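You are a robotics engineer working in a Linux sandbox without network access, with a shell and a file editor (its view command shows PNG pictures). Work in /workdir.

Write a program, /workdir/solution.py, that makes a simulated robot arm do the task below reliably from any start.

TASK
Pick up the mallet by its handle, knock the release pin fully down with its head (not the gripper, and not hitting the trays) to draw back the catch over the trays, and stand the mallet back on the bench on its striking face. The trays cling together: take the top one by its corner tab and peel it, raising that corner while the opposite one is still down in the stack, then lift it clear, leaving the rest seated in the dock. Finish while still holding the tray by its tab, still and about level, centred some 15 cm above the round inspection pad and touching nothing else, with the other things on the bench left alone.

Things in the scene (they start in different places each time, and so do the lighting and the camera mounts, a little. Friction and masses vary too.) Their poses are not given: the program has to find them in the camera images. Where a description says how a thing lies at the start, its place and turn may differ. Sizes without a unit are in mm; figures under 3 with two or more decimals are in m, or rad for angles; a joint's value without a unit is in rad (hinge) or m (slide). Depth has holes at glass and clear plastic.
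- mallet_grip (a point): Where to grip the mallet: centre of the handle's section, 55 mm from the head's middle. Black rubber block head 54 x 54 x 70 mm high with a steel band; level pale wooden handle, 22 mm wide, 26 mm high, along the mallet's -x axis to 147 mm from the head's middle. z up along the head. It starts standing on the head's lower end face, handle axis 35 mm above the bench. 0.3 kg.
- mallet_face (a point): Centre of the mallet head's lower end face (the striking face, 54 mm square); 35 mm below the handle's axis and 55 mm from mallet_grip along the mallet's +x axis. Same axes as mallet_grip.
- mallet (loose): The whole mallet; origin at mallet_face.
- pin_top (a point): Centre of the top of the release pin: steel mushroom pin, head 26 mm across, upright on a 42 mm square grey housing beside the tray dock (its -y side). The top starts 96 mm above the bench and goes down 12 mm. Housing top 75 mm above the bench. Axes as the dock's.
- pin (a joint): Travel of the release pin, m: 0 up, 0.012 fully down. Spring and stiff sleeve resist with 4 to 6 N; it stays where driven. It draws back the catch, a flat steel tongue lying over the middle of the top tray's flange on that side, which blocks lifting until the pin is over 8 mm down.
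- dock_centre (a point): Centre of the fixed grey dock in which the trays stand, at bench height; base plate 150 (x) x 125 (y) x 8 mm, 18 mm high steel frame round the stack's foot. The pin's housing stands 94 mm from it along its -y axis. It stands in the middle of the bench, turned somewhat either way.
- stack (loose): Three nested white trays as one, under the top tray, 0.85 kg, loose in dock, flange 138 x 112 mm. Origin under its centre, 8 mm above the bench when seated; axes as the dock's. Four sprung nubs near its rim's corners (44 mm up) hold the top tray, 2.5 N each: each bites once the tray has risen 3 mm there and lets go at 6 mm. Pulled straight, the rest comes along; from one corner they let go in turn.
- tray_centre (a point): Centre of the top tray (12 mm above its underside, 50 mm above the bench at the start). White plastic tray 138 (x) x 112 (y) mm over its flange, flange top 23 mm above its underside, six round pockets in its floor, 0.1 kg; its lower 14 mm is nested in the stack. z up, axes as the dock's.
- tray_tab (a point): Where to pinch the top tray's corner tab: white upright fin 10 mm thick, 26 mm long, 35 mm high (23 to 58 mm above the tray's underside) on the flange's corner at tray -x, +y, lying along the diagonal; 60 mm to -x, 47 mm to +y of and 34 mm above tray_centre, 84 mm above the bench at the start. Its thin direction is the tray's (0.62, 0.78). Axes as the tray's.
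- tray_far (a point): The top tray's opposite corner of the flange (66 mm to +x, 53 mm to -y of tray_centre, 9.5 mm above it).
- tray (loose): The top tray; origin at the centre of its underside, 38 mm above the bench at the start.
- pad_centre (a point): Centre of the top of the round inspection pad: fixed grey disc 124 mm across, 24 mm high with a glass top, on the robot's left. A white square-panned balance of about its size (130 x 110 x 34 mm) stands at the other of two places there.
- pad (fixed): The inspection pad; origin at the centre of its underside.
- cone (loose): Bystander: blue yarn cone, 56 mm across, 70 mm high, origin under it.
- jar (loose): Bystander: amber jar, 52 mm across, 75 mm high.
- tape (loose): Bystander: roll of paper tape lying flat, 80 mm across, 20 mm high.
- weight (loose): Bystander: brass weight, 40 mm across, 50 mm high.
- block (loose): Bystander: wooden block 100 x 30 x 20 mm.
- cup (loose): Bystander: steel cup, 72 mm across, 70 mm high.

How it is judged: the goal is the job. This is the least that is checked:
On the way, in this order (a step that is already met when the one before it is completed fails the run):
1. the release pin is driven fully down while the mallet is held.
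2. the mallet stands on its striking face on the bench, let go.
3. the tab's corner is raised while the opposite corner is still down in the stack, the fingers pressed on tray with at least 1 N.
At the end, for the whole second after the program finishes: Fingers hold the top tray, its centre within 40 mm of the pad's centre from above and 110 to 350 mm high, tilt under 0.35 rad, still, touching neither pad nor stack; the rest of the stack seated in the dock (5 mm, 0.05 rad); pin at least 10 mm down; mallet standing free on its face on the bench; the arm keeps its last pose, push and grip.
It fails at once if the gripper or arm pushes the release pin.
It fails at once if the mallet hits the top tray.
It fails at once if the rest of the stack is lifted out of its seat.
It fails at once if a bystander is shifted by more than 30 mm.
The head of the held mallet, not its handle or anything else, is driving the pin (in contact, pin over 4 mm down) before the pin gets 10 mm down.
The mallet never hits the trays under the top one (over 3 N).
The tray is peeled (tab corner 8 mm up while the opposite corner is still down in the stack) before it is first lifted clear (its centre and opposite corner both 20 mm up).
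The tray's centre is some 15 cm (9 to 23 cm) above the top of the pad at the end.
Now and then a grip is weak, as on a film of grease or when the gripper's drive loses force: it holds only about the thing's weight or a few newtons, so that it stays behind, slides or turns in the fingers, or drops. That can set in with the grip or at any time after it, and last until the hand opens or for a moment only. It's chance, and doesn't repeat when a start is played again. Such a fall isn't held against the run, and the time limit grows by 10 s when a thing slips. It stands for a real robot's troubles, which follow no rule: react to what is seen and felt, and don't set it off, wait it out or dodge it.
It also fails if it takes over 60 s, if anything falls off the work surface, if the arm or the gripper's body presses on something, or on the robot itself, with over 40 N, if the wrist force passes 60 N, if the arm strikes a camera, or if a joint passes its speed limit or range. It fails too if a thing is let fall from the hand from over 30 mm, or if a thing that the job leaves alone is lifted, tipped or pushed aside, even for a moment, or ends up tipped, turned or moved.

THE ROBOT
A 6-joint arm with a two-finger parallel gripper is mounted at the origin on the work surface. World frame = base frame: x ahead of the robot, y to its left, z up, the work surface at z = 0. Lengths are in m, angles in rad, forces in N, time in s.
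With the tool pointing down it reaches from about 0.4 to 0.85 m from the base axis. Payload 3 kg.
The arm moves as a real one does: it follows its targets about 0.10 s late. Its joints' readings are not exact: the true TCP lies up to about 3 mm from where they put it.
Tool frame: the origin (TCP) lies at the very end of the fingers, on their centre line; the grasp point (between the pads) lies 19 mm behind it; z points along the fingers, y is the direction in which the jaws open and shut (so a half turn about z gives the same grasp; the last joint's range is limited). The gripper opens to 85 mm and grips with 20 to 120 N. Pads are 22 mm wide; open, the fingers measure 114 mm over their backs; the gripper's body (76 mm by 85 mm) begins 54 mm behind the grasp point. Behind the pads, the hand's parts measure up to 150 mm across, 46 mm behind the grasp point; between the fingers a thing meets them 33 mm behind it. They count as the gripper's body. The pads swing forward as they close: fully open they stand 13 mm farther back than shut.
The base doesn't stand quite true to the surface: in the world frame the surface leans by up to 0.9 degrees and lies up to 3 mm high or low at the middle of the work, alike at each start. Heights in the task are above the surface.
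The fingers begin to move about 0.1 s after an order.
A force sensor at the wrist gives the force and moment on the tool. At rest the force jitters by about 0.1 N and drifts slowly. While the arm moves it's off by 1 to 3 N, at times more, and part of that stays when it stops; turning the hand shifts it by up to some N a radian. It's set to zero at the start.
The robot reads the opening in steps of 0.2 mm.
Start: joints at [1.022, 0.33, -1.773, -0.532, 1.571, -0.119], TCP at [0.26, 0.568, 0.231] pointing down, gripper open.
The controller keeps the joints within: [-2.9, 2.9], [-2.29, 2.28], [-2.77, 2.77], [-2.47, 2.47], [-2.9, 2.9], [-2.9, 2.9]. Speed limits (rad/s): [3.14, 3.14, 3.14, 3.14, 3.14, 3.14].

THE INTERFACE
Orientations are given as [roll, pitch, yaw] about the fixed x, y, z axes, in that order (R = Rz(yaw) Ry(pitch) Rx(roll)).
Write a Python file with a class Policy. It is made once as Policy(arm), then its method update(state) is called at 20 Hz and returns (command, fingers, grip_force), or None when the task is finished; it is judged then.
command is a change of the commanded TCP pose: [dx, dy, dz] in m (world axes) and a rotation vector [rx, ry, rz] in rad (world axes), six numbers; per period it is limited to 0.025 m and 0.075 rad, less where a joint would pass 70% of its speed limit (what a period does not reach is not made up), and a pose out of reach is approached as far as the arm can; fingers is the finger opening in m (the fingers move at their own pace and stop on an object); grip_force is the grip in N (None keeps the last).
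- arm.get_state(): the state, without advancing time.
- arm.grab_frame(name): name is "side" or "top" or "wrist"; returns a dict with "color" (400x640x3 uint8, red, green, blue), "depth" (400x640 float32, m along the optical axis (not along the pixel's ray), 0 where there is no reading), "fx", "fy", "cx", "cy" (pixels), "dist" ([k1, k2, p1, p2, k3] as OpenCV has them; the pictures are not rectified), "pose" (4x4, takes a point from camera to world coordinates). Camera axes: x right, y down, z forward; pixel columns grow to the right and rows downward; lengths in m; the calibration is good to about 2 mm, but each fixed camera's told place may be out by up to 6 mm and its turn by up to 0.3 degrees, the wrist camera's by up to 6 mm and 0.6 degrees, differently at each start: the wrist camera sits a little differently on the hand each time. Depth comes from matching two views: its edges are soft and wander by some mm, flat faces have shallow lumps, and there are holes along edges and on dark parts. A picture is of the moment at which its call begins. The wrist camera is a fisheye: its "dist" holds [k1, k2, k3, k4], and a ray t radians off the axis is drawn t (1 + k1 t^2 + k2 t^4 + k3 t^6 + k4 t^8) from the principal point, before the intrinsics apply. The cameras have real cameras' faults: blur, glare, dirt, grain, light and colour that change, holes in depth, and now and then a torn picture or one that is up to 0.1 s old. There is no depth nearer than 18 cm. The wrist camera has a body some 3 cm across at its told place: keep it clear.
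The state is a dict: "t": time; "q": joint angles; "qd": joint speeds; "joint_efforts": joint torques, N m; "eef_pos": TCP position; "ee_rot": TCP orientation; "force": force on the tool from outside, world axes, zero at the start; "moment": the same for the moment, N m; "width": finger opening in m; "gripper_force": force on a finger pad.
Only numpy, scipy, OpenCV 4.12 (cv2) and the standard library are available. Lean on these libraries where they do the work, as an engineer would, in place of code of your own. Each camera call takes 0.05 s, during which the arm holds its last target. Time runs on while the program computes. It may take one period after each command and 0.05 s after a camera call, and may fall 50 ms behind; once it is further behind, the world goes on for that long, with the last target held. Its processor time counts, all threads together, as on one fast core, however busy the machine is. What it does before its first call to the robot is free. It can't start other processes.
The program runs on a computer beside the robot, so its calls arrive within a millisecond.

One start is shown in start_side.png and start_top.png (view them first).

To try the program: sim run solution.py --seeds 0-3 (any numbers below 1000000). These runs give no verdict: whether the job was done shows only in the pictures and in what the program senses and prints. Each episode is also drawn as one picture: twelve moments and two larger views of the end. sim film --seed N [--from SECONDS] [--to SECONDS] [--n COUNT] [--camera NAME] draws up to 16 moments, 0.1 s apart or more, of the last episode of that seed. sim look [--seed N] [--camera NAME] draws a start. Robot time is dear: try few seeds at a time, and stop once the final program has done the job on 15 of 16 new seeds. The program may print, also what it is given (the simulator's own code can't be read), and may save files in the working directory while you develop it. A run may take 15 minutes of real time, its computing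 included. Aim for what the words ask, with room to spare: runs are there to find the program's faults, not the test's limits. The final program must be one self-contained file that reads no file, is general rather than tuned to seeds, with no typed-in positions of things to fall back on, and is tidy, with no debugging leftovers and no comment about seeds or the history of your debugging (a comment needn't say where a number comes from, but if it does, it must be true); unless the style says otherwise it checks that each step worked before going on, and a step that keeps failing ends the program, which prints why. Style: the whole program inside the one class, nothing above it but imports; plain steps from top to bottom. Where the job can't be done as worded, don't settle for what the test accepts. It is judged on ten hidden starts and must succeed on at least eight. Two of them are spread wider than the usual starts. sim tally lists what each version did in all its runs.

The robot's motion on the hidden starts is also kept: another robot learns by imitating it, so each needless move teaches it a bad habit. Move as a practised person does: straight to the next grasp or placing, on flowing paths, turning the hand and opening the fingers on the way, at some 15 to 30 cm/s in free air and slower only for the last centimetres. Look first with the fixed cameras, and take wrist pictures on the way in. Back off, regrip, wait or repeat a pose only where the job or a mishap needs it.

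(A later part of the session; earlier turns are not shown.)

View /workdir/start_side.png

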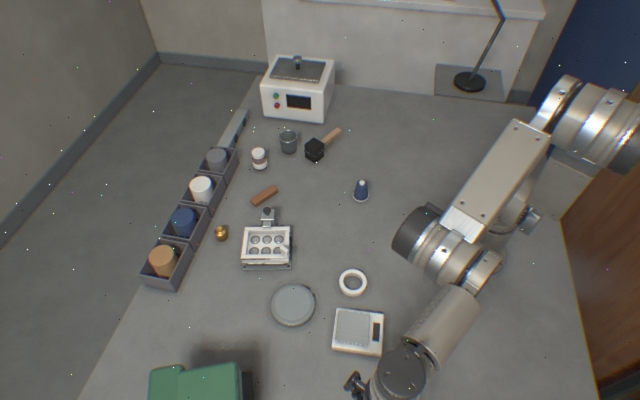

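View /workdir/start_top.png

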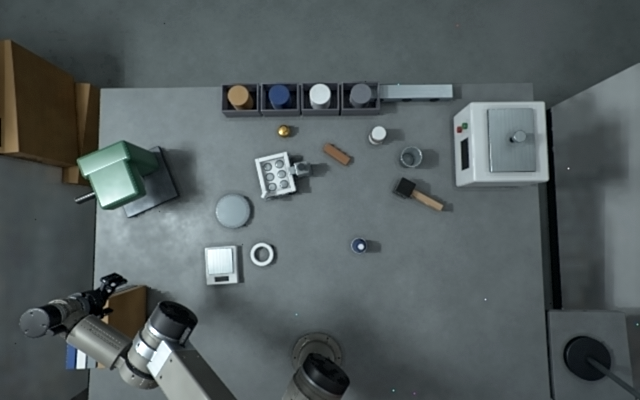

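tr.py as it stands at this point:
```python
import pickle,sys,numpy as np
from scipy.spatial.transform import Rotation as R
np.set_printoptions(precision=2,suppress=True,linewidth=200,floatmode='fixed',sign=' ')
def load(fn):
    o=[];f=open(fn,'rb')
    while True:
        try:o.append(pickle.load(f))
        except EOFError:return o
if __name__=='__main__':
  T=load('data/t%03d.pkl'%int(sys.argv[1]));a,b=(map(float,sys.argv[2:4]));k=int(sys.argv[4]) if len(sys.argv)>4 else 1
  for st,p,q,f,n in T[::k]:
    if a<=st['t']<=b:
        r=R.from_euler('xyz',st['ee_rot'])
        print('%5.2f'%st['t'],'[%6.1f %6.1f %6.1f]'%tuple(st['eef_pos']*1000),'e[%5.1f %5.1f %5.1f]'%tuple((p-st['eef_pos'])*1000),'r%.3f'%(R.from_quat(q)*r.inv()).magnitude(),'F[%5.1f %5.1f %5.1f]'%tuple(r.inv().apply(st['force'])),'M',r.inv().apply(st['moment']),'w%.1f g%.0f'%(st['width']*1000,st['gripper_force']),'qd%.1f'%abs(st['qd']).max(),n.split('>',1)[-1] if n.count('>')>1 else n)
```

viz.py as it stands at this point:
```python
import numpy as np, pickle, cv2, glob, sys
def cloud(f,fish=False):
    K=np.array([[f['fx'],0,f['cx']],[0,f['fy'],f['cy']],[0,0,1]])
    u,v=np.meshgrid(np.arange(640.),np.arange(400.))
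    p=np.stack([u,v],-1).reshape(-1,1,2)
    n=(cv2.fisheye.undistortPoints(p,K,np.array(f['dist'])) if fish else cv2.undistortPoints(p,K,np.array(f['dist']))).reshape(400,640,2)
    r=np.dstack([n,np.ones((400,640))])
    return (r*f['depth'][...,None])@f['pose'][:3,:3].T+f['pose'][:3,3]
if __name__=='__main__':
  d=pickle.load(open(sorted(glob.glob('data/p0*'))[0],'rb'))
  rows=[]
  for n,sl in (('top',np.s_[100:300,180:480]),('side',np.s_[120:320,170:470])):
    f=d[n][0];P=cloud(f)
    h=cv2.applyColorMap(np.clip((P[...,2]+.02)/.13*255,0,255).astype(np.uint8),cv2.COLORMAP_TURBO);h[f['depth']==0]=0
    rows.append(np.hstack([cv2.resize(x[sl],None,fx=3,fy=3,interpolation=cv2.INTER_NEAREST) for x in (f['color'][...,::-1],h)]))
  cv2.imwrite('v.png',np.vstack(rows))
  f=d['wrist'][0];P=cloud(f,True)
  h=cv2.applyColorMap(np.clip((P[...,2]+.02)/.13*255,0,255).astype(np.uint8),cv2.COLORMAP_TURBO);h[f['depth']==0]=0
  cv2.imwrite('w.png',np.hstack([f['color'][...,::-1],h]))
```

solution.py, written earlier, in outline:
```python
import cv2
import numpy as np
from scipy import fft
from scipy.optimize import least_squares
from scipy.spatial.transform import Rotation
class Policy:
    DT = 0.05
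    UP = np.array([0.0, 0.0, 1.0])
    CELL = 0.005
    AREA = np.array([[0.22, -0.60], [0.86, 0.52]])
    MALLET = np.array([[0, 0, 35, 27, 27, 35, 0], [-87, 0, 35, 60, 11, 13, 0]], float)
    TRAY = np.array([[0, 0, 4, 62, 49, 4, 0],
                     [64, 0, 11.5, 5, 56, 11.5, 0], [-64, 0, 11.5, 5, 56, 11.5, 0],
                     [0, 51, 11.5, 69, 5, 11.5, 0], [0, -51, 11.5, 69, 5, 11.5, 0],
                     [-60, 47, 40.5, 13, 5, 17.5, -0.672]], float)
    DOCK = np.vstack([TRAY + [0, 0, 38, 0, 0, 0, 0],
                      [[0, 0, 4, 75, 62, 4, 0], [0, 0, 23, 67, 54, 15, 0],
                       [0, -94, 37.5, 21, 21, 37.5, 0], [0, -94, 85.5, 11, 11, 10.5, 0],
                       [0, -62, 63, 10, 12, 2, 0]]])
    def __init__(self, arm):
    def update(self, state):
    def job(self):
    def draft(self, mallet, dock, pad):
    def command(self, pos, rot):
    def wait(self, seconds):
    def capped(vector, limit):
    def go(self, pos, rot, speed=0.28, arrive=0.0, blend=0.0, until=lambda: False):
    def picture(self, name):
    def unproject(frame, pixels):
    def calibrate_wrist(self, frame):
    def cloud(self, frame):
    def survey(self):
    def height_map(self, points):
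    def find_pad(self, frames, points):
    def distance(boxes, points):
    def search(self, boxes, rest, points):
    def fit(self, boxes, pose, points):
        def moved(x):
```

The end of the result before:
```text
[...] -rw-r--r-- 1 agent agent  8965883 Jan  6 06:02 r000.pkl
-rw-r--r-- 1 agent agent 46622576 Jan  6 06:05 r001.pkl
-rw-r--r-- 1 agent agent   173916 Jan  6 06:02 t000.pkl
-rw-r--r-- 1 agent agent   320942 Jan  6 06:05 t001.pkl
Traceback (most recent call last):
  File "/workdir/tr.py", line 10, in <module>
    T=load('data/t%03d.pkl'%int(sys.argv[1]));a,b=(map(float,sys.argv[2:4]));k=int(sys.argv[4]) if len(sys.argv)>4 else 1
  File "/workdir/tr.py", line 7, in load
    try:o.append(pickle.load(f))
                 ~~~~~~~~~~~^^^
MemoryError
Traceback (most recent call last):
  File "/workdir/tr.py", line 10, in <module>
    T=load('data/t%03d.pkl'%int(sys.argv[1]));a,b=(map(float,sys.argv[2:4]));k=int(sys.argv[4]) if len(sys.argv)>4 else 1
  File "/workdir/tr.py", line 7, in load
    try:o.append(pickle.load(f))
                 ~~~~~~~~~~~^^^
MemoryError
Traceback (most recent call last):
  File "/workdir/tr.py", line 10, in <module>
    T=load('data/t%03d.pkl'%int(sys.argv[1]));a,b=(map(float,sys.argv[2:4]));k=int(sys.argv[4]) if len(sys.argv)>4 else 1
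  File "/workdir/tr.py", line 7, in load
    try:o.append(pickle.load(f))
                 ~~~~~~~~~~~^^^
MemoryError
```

```bash
cd /workdir; cat > a2.py <<'E'
import numpy as np,cv2,sys
from tr import load
from viz import cloud
F=load('data/r%03d.pkl'%int(sys.argv[1]));ims=[]
t0,t1=map(float,sys.argv[2:4]);sel=[]
for i,(n,st,f) in enumerate(F):
    if not t0<=st['t']<=t1: continue
    print(i,n,st['t'],st['eef_pos'])
    if len(sys.argv)>4 and str(i) not in sys.argv[4:]: continue
    P=cloud(f,n=='wrist')
    h=cv2.applyColorMap(np.clip((P[...,2]+.02)/(.13 if n=='wrist' else .3)*255,0,255).astype(np.uint8),cv2.COLORMAP_TURBO);h[f['depth']==0]=0
    c=f['color'][...,::-1].copy();cv2.putText(c,'%d %.1f'%(i,st['t']),(5,20),0,.7,(0,255,255),2)
    ims.append(np.vstack([c,h]))
while len(ims)%3: ims.append(ims[0]*0)
cv2.imwrite('v.png',np.vstack([np.hstack(ims[i:i+3]) for i in range(0,len(ims),3)]))
E
python3 a2.py 1 3 17 | head -30
```

```text
Traceback (most recent call last):
  File "/workdir/a2.py", line 4, in <module>
    F=load('data/r%03d.pkl'%int(sys.argv[1]));ims=[]
  File "/workdir/tr.py", line 7, in load
    try:o.append(pickle.load(f))
                 ~~~~~~~~~~~^^^
_pickle.UnpicklingError: unpickling stack underflow
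```

```bash
cd /workdir; python3 - <<'E'
import pickle,re,io
b=open('data/r001.pkl','rb').read();out=[]
for m in re.finditer(b'\x80[\x04\x05]\x95.{8}\x8c[\x03-\x05](top|side|wrist)',b,re.S):
    try: out.append(pickle.load(io.BytesIO(b[m.start():m.start()+3000000])))
    except Exception as e: print('bad')
print([(n,round(s['t'],2)) for n,s,f in out])
with open('data/r001.pkl','wb') as f:
    for x in out: pickle.dump(x,f)
E
python3 a2.py 1 3 17
```

```text
[('wrist', 0.0), ('top', 0.15), ('side', 0.2), ('wrist', 0.0), ('top', 0.14), ('side', 0.19), ('wrist', 4.39), ('wrist', 4.48), ('wrist', 6.29), ('wrist', 6.38), ('wrist', 7.74), ('wrist', 7.93), ('wrist', 12.04), ('wrist', 12.38), ('wrist', 14.44), ('wrist', 14.64), ('wrist', 14.73), ('wrist', 15.54), ('wrist', 15.54), ('wrist', 15.88), ('wrist', 19.59), ('top', 19.64), ('side', 19.69), ('wrist', 19.93), ('top', 19.98), ('side', 20.03)]
6 wrist 4.3917 [ 0.54 -0.37  0.14]
7 wrist 4.4833 [ 0.60 -0.36  0.14]
8 wrist 6.2917 [ 0.53 -0.38  0.07]
9 wrist 6.3833 [ 0.61 -0.37  0.07]
10 wrist 7.7417 [ 0.60 -0.08  0.14]
11 wrist 7.9333 [ 0.66 -0.04  0.14]
12 wrist 12.0417 [ 0.53 -0.39  0.09]
13 wrist 12.3833 [ 0.61 -0.37  0.09]
14 wrist 14.4417 [ 0.59  0.14  0.16]
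15 wrist 14.6417 [ 0.59  0.15  0.15]
16 wrist 14.7333 [ 0.54  0.14  0.16]
17 wrist 15.5417 [ 0.59  0.15  0.07]
Traceback (most recent call last):
  File "/workdir/a2.py", line 10, in <module>
    P=cloud(f,n=='wrist')
  File "/workdir/viz.py", line 8, in cloud
    return (r*f['depth'][...,None])@f['pose'][:3,:3].T+f['pose'][:3,3]
              ~^^^^^^^^^
KeyError: 'depth'
```

```bash
cd /workdir; python3 - <<'E'
import pickle
from tr import load
F=[x for x in load('data/r001.pkl') if 'depth' in x[2] and 'pose' in x[2]]
with open('data/r001.pkl','wb') as f:
    for x in F: pickle.dump(x,f)
E
python3 a2.py 1 0 30 7 9 11 13 16 18
```

View /workdir/v.png

```text
0 wrist 0.0 [ 0.26  0.57  0.23]
1 top 0.15 [ 0.26  0.57  0.23]
2 side 0.2 [ 0.26  0.57  0.23]
3 wrist 0.0 [ 0.26  0.57  0.23]
4 top 0.1417 [ 0.26  0.57  0.23]
5 side 0.1917 [ 0.26  0.57  0.23]
6 wrist 4.3917 [ 0.54 -0.37  0.14]
7 wrist 4.4833 [ 0.60 -0.36  0.14]
8 wrist 6.2917 [ 0.53 -0.38  0.07]
9 wrist 6.3833 [ 0.61 -0.37  0.07]
10 wrist 7.7417 [ 0.60 -0.08  0.14]
11 wrist 7.9333 [ 0.66 -0.04  0.14]
12 wrist 12.0417 [ 0.53 -0.39  0.09]
13 wrist 12.3833 [ 0.61 -0.37  0.09]
14 wrist 14.4417 [ 0.59  0.14  0.16]
15 wrist 14.6417 [ 0.59  0.15  0.15]
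16 wrist 14.7333 [ 0.54  0.14  0.16]
17 wrist 15.8833 [ 0.53  0.16  0.06]
18 wrist 19.5917 [ 0.49  0.41  0.19]
19 top 19.6417 [ 0.49  0.41  0.19]
20 side 19.6917 [ 0.49  0.41  0.19]
21 wrist 19.9333 [ 0.41  0.41  0.19]
22 top 19.9833 [ 0.41  0.41  0.19]
23 side 20.0333 [ 0.41  0.41  0.19]
```

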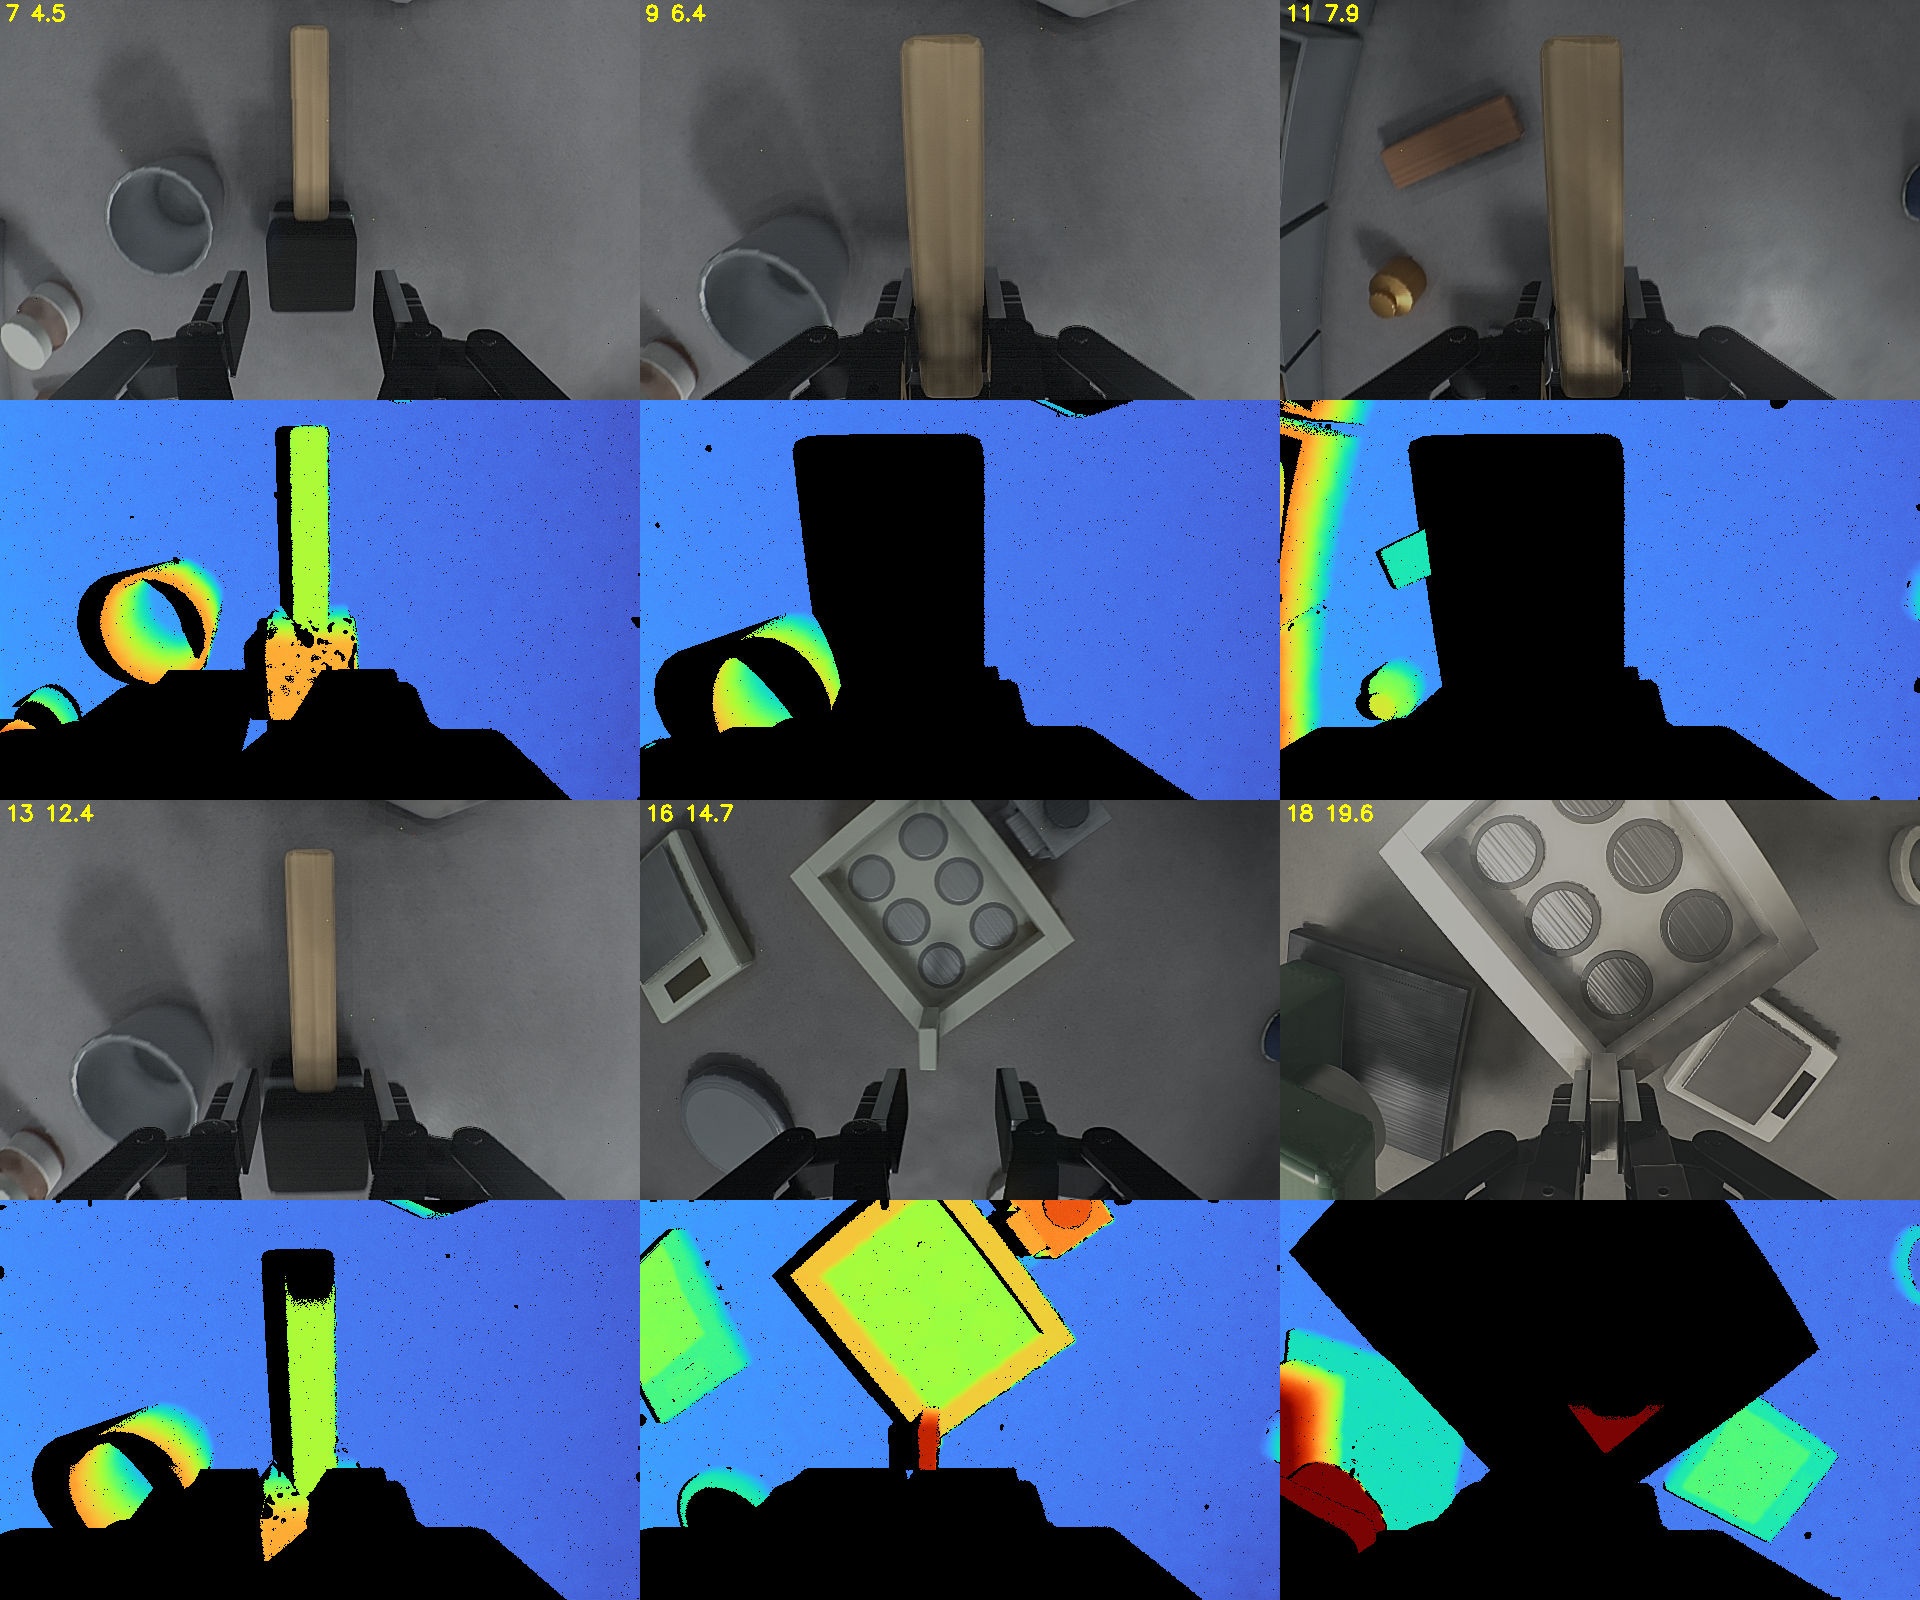

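```bash
cd /workdir; cat > a3.py <<'E'
import numpy as np,cv2,pickle
from tr import load
from solution import *
F=load('data/r001.pkl')
class Arm:
    def grab_frame(s,n): return dict(F[s.i[n]][2])
arm=Arm();out=[]
for base,ws in ((3,[16]),(0,[14,15])):
  if F[base][2]['depth'][284,200]!=0 and base==3: pass
  arm.i={'wrist':base,'top':base+1,'side':base+2}
  p=Policy(arm);st=F[base][1];p.pos=st['eef_pos'];p.rot=Rotation.from_euler('xyz',st['ee_rot'])
  p.calibrate_wrist(p.picture('wrist'));m,d,_=p.survey()
  for w in (14,16):
    if np.linalg.norm(F[w][1]['eef_pos'][:2]-(d[1]+d[0].apply([-.06,.047,0]))[:2])>.025: continue
    arm.i['wrist']=w;c=p.cloud(p.picture('wrist'));d2=p.fit(p.DOCK,d,c);d2=p.fit(p.DOCK,d2,c);print(w,d2[1]-d[1],p.misfit)
    L=(p.lean.inv()*d2[0]).inv().apply(c-[*d2[1][:2],0])*1000
    im=np.zeros((900,900,3),np.uint8)
    col=cv2.applyColorMap(np.clip((L[:,2]-30)/70*255,0,255).astype(np.uint8),cv2.COLORMAP_TURBO)[:,0]
    for q,k in zip(L,col): cv2.circle(im,(int(450+q[0]*4),int(350-q[1]*4)),3,k.tolist(),-1)
    for b in p.DOCK: cv2.polylines(im,[np.int32(cv2.boxPoints(((450+b[0]*4,350-b[1]*4),(b[3]*8,b[4]*8),-np.degrees(b[6]))))],True,(255,255,255))
    out.append(im)
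    for y in range(-58,60,4):
        k=(abs(L[:,0]-30)<12)&(abs(L[:,1]-y)<2)
        if k.any():print(y,np.median(L[k,2]).round(1),end='; ')
    print();k=np.hypot(L[:,0],L[:,1]+94)<9;print('pin',np.median(L[k,2]),k.sum())
    k=(np.hypot(L[:,0]+60,L[:,1]-47)<20)&(L[:,2]>90);print('tab',np.median(L[k],0),k.sum())
cv2.imwrite('v.png',np.hstack(out))
E
python3 a3.py
```

View /workdir/v.png

```text
[[np.float64(192.5), np.float64(282.5)], [np.float64(451.5), np.float64(280.5)]]
shift [ 0.00  0.00  0.00]
top plane [ 0.01  0.01] -0.0017 [ 0.26  0.57  0.23]
side plane [ 0.01  0.00] -0.0084 [ 0.26  0.57  0.23]
search 0.017537262 ((np.int64(73), np.int64(56)),)
(420, np.float64(0.0029448519296741554), 7)
search 0.019264909 ((np.int64(76), np.int64(147)),)
(575, np.float64(0.0022917350621835565), 9)
pad 1.9055791
wrist plane [ 0.01  0.01] 0.0016 [ 0.26  0.57  0.23]
16 [ 0.00  0.00  0.00] (547, np.float64(0.002845129853841135), 5)
-58 35.7; -54 60.2; -50 60.4; -46 60.7; -42 59.4; -38 41.9; -34 42.3; -30 42.6; -26 42.8; -22 42.6; -18 42.8; -14 42.7; -10 42.5; -6 42.2; -2 42.0; 2 41.8; 6 41.8; 10 42.3; 14 42.5; 18 42.7; 22 42.7; 26 42.5; 30 42.4; 34 42.2; 38 41.8; 42 46.5; 46 60.8; 50 60.7; 54 60.5; 
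pin 83.65990728839711 59
tab [-58.20  45.48  95.58] 92
[[np.float64(207.5), np.float64(284.5)], [np.float64(462.5), np.float64(284.5)]]
shift [ 0.01 -0.00  0.00]
top plane [ 0.02  0.01] 0.0018 [ 0.26  0.57  0.23]
side plane [ 0.02  0.01] -0.0109 [ 0.26  0.57  0.23]
search 0.017284863 ((np.int64(65), np.int64(54)),)
(441, np.float64(0.002139352147446155), 6)
search 0.016548721 ((np.int64(85), np.int64(139)),)
(564, np.float64(0.002138428604493311), 7)
pad 1.9513485
wrist plane [ 0.01  0.01] -0.0009 [ 0.26  0.57  0.23]
14 [-0.01 -0.00 -0.00] (797, np.float64(0.0028140030901488595), 5)
-58 41.0; -54 60.3; -50 61.1; -46 60.8; -42 58.3; -38 42.1; -34 42.6; -30 42.3; -26 42.9; -22 42.5; -18 42.5; -14 42.7; -10 42.5; -6 42.2; -2 42.1; 2 42.0; 6 42.1; 10 41.8; 14 42.7; 18 42.8; 22 43.1; 26 42.8; 30 42.8; 34 42.4; 38 42.1; 42 44.3; 46 60.9; 50 60.9; 54 60.9; 58 61.0; 
pin 83.8643139804338 21
tab [-58.88  46.69  95.69] 79
```

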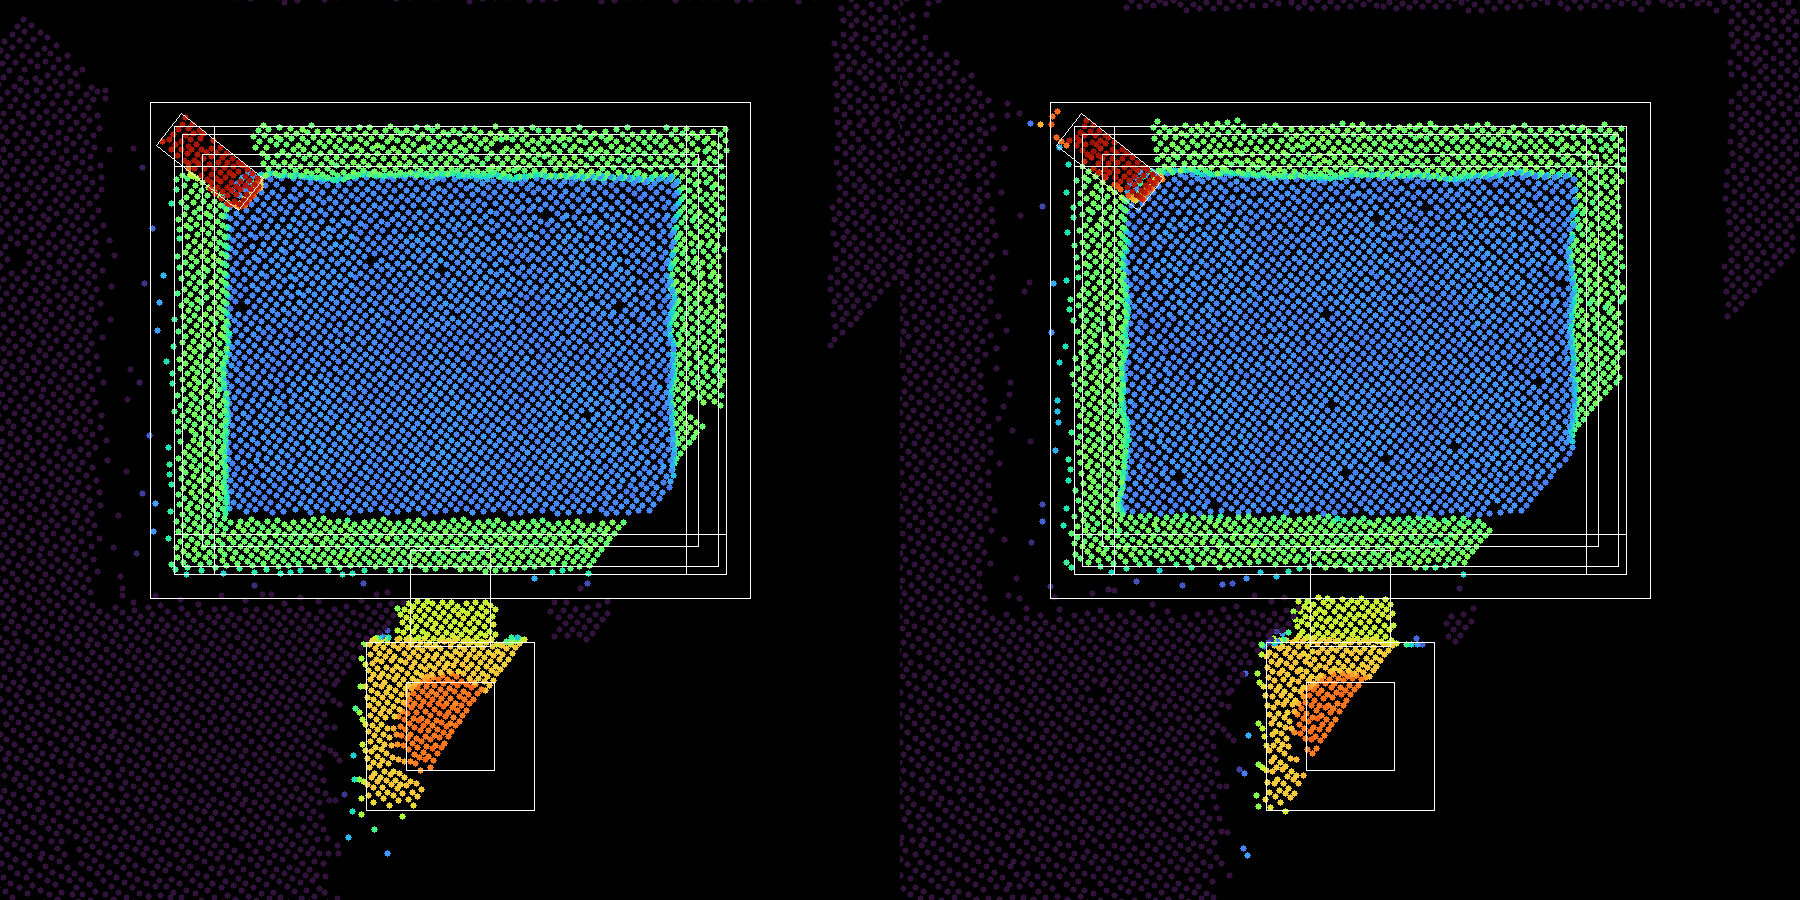

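```bash
cd /workdir; cat > a4.py <<'E'
import numpy as np,cv2
from tr import load
from viz import cloud
from scipy.stats import siegelslopes
np.set_printoptions(precision=3)
F=load('data/r001.pkl')
for B in (20,21,22,23):
 for i in (8,10,9,11):
  f=F[i][2];d=cv2.medianBlur(f['depth'],5);pts=[]
  for v in range(50,250,8):
    ok=np.flatnonzero(d[v]>0);k=np.searchsorted(ok,320)
    if k in(0,len(ok)):continue
    l,r=ok[k-1],ok[k];z=(f['fx']*.022+B)/(r-l+B/d[v,l]);a=(v-f['cy'])/f['fy'];rng=z/np.cos(a);a+=.3156
    pts.append((.079-rng*np.sin(a),rng*np.cos(a)-.1435))
  pts=np.array(pts);print(B,i,len(pts),np.round(siegelslopes(pts[:,1],pts[:,0]),4),pts[:,1].std().round(4))
P=np.vstack([cloud(F[i][2])[F[i][2]['depth']>0] for i in (1,2)])
H=np.zeros((200,340));k=(P[:,0]>0)&(P[:,0]<1)&(abs(P[:,1])<.85);P=P[k]
np.maximum.at(H,(199-(P[:,0]/.005).astype(int),339-((P[:,1]+.85)/.005).astype(int)),P[:,2])
im=cv2.resize(cv2.applyColorMap(np.uint8(np.clip(H/.4*255,0,255)),cv2.COLORMAP_TURBO),None,fx=4,fy=4,interpolation=0)
for y in np.arange(-.8,.81,.1):u=int((.85-y)*800);cv2.line(im,(u,0),(u,800),(255,255,255));cv2.putText(im,'%.1f'%y,(u,15),0,.5,(255,255,255))
for x in np.arange(.1,1,.1):u=int((1-x)*800);cv2.line(im,(0,u),(1360,u),(255,255,255));cv2.putText(im,'%.1f'%x,(0,u),0,.5,(255,255,255))
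cv2.imwrite('v.png',im)
E
python3 a4.py
```

View /workdir/v.png

```text
20 8 25 [ 0.038 -0.034] 0.0009
20 10 25 [ 0.045 -0.036] 0.001
20 9 25 [ 0.017 -0.038] 0.0004
20 11 25 [ 0.019 -0.040] 0.0005
21 8 25 [ 0.038 -0.032] 0.0009
21 10 25 [ 0.045 -0.034] 0.001
21 9 25 [ 0.019 -0.037] 0.0004
21 11 25 [ 0.018 -0.037] 0.0005
22 8 25 [ 0.037 -0.030] 0.0009
22 10 25 [ 0.044 -0.031] 0.001
22 9 25 [ 0.022 -0.035] 0.0005
22 11 25 [ 0.020 -0.035] 0.0006
23 8 25 [ 0.036 -0.029] 0.0009
23 10 25 [ 0.043 -0.029] 0.001
23 9 25 [ 0.021 -0.033] 0.0005
23 11 25 [ 0.021 -0.033] 0.0006
```

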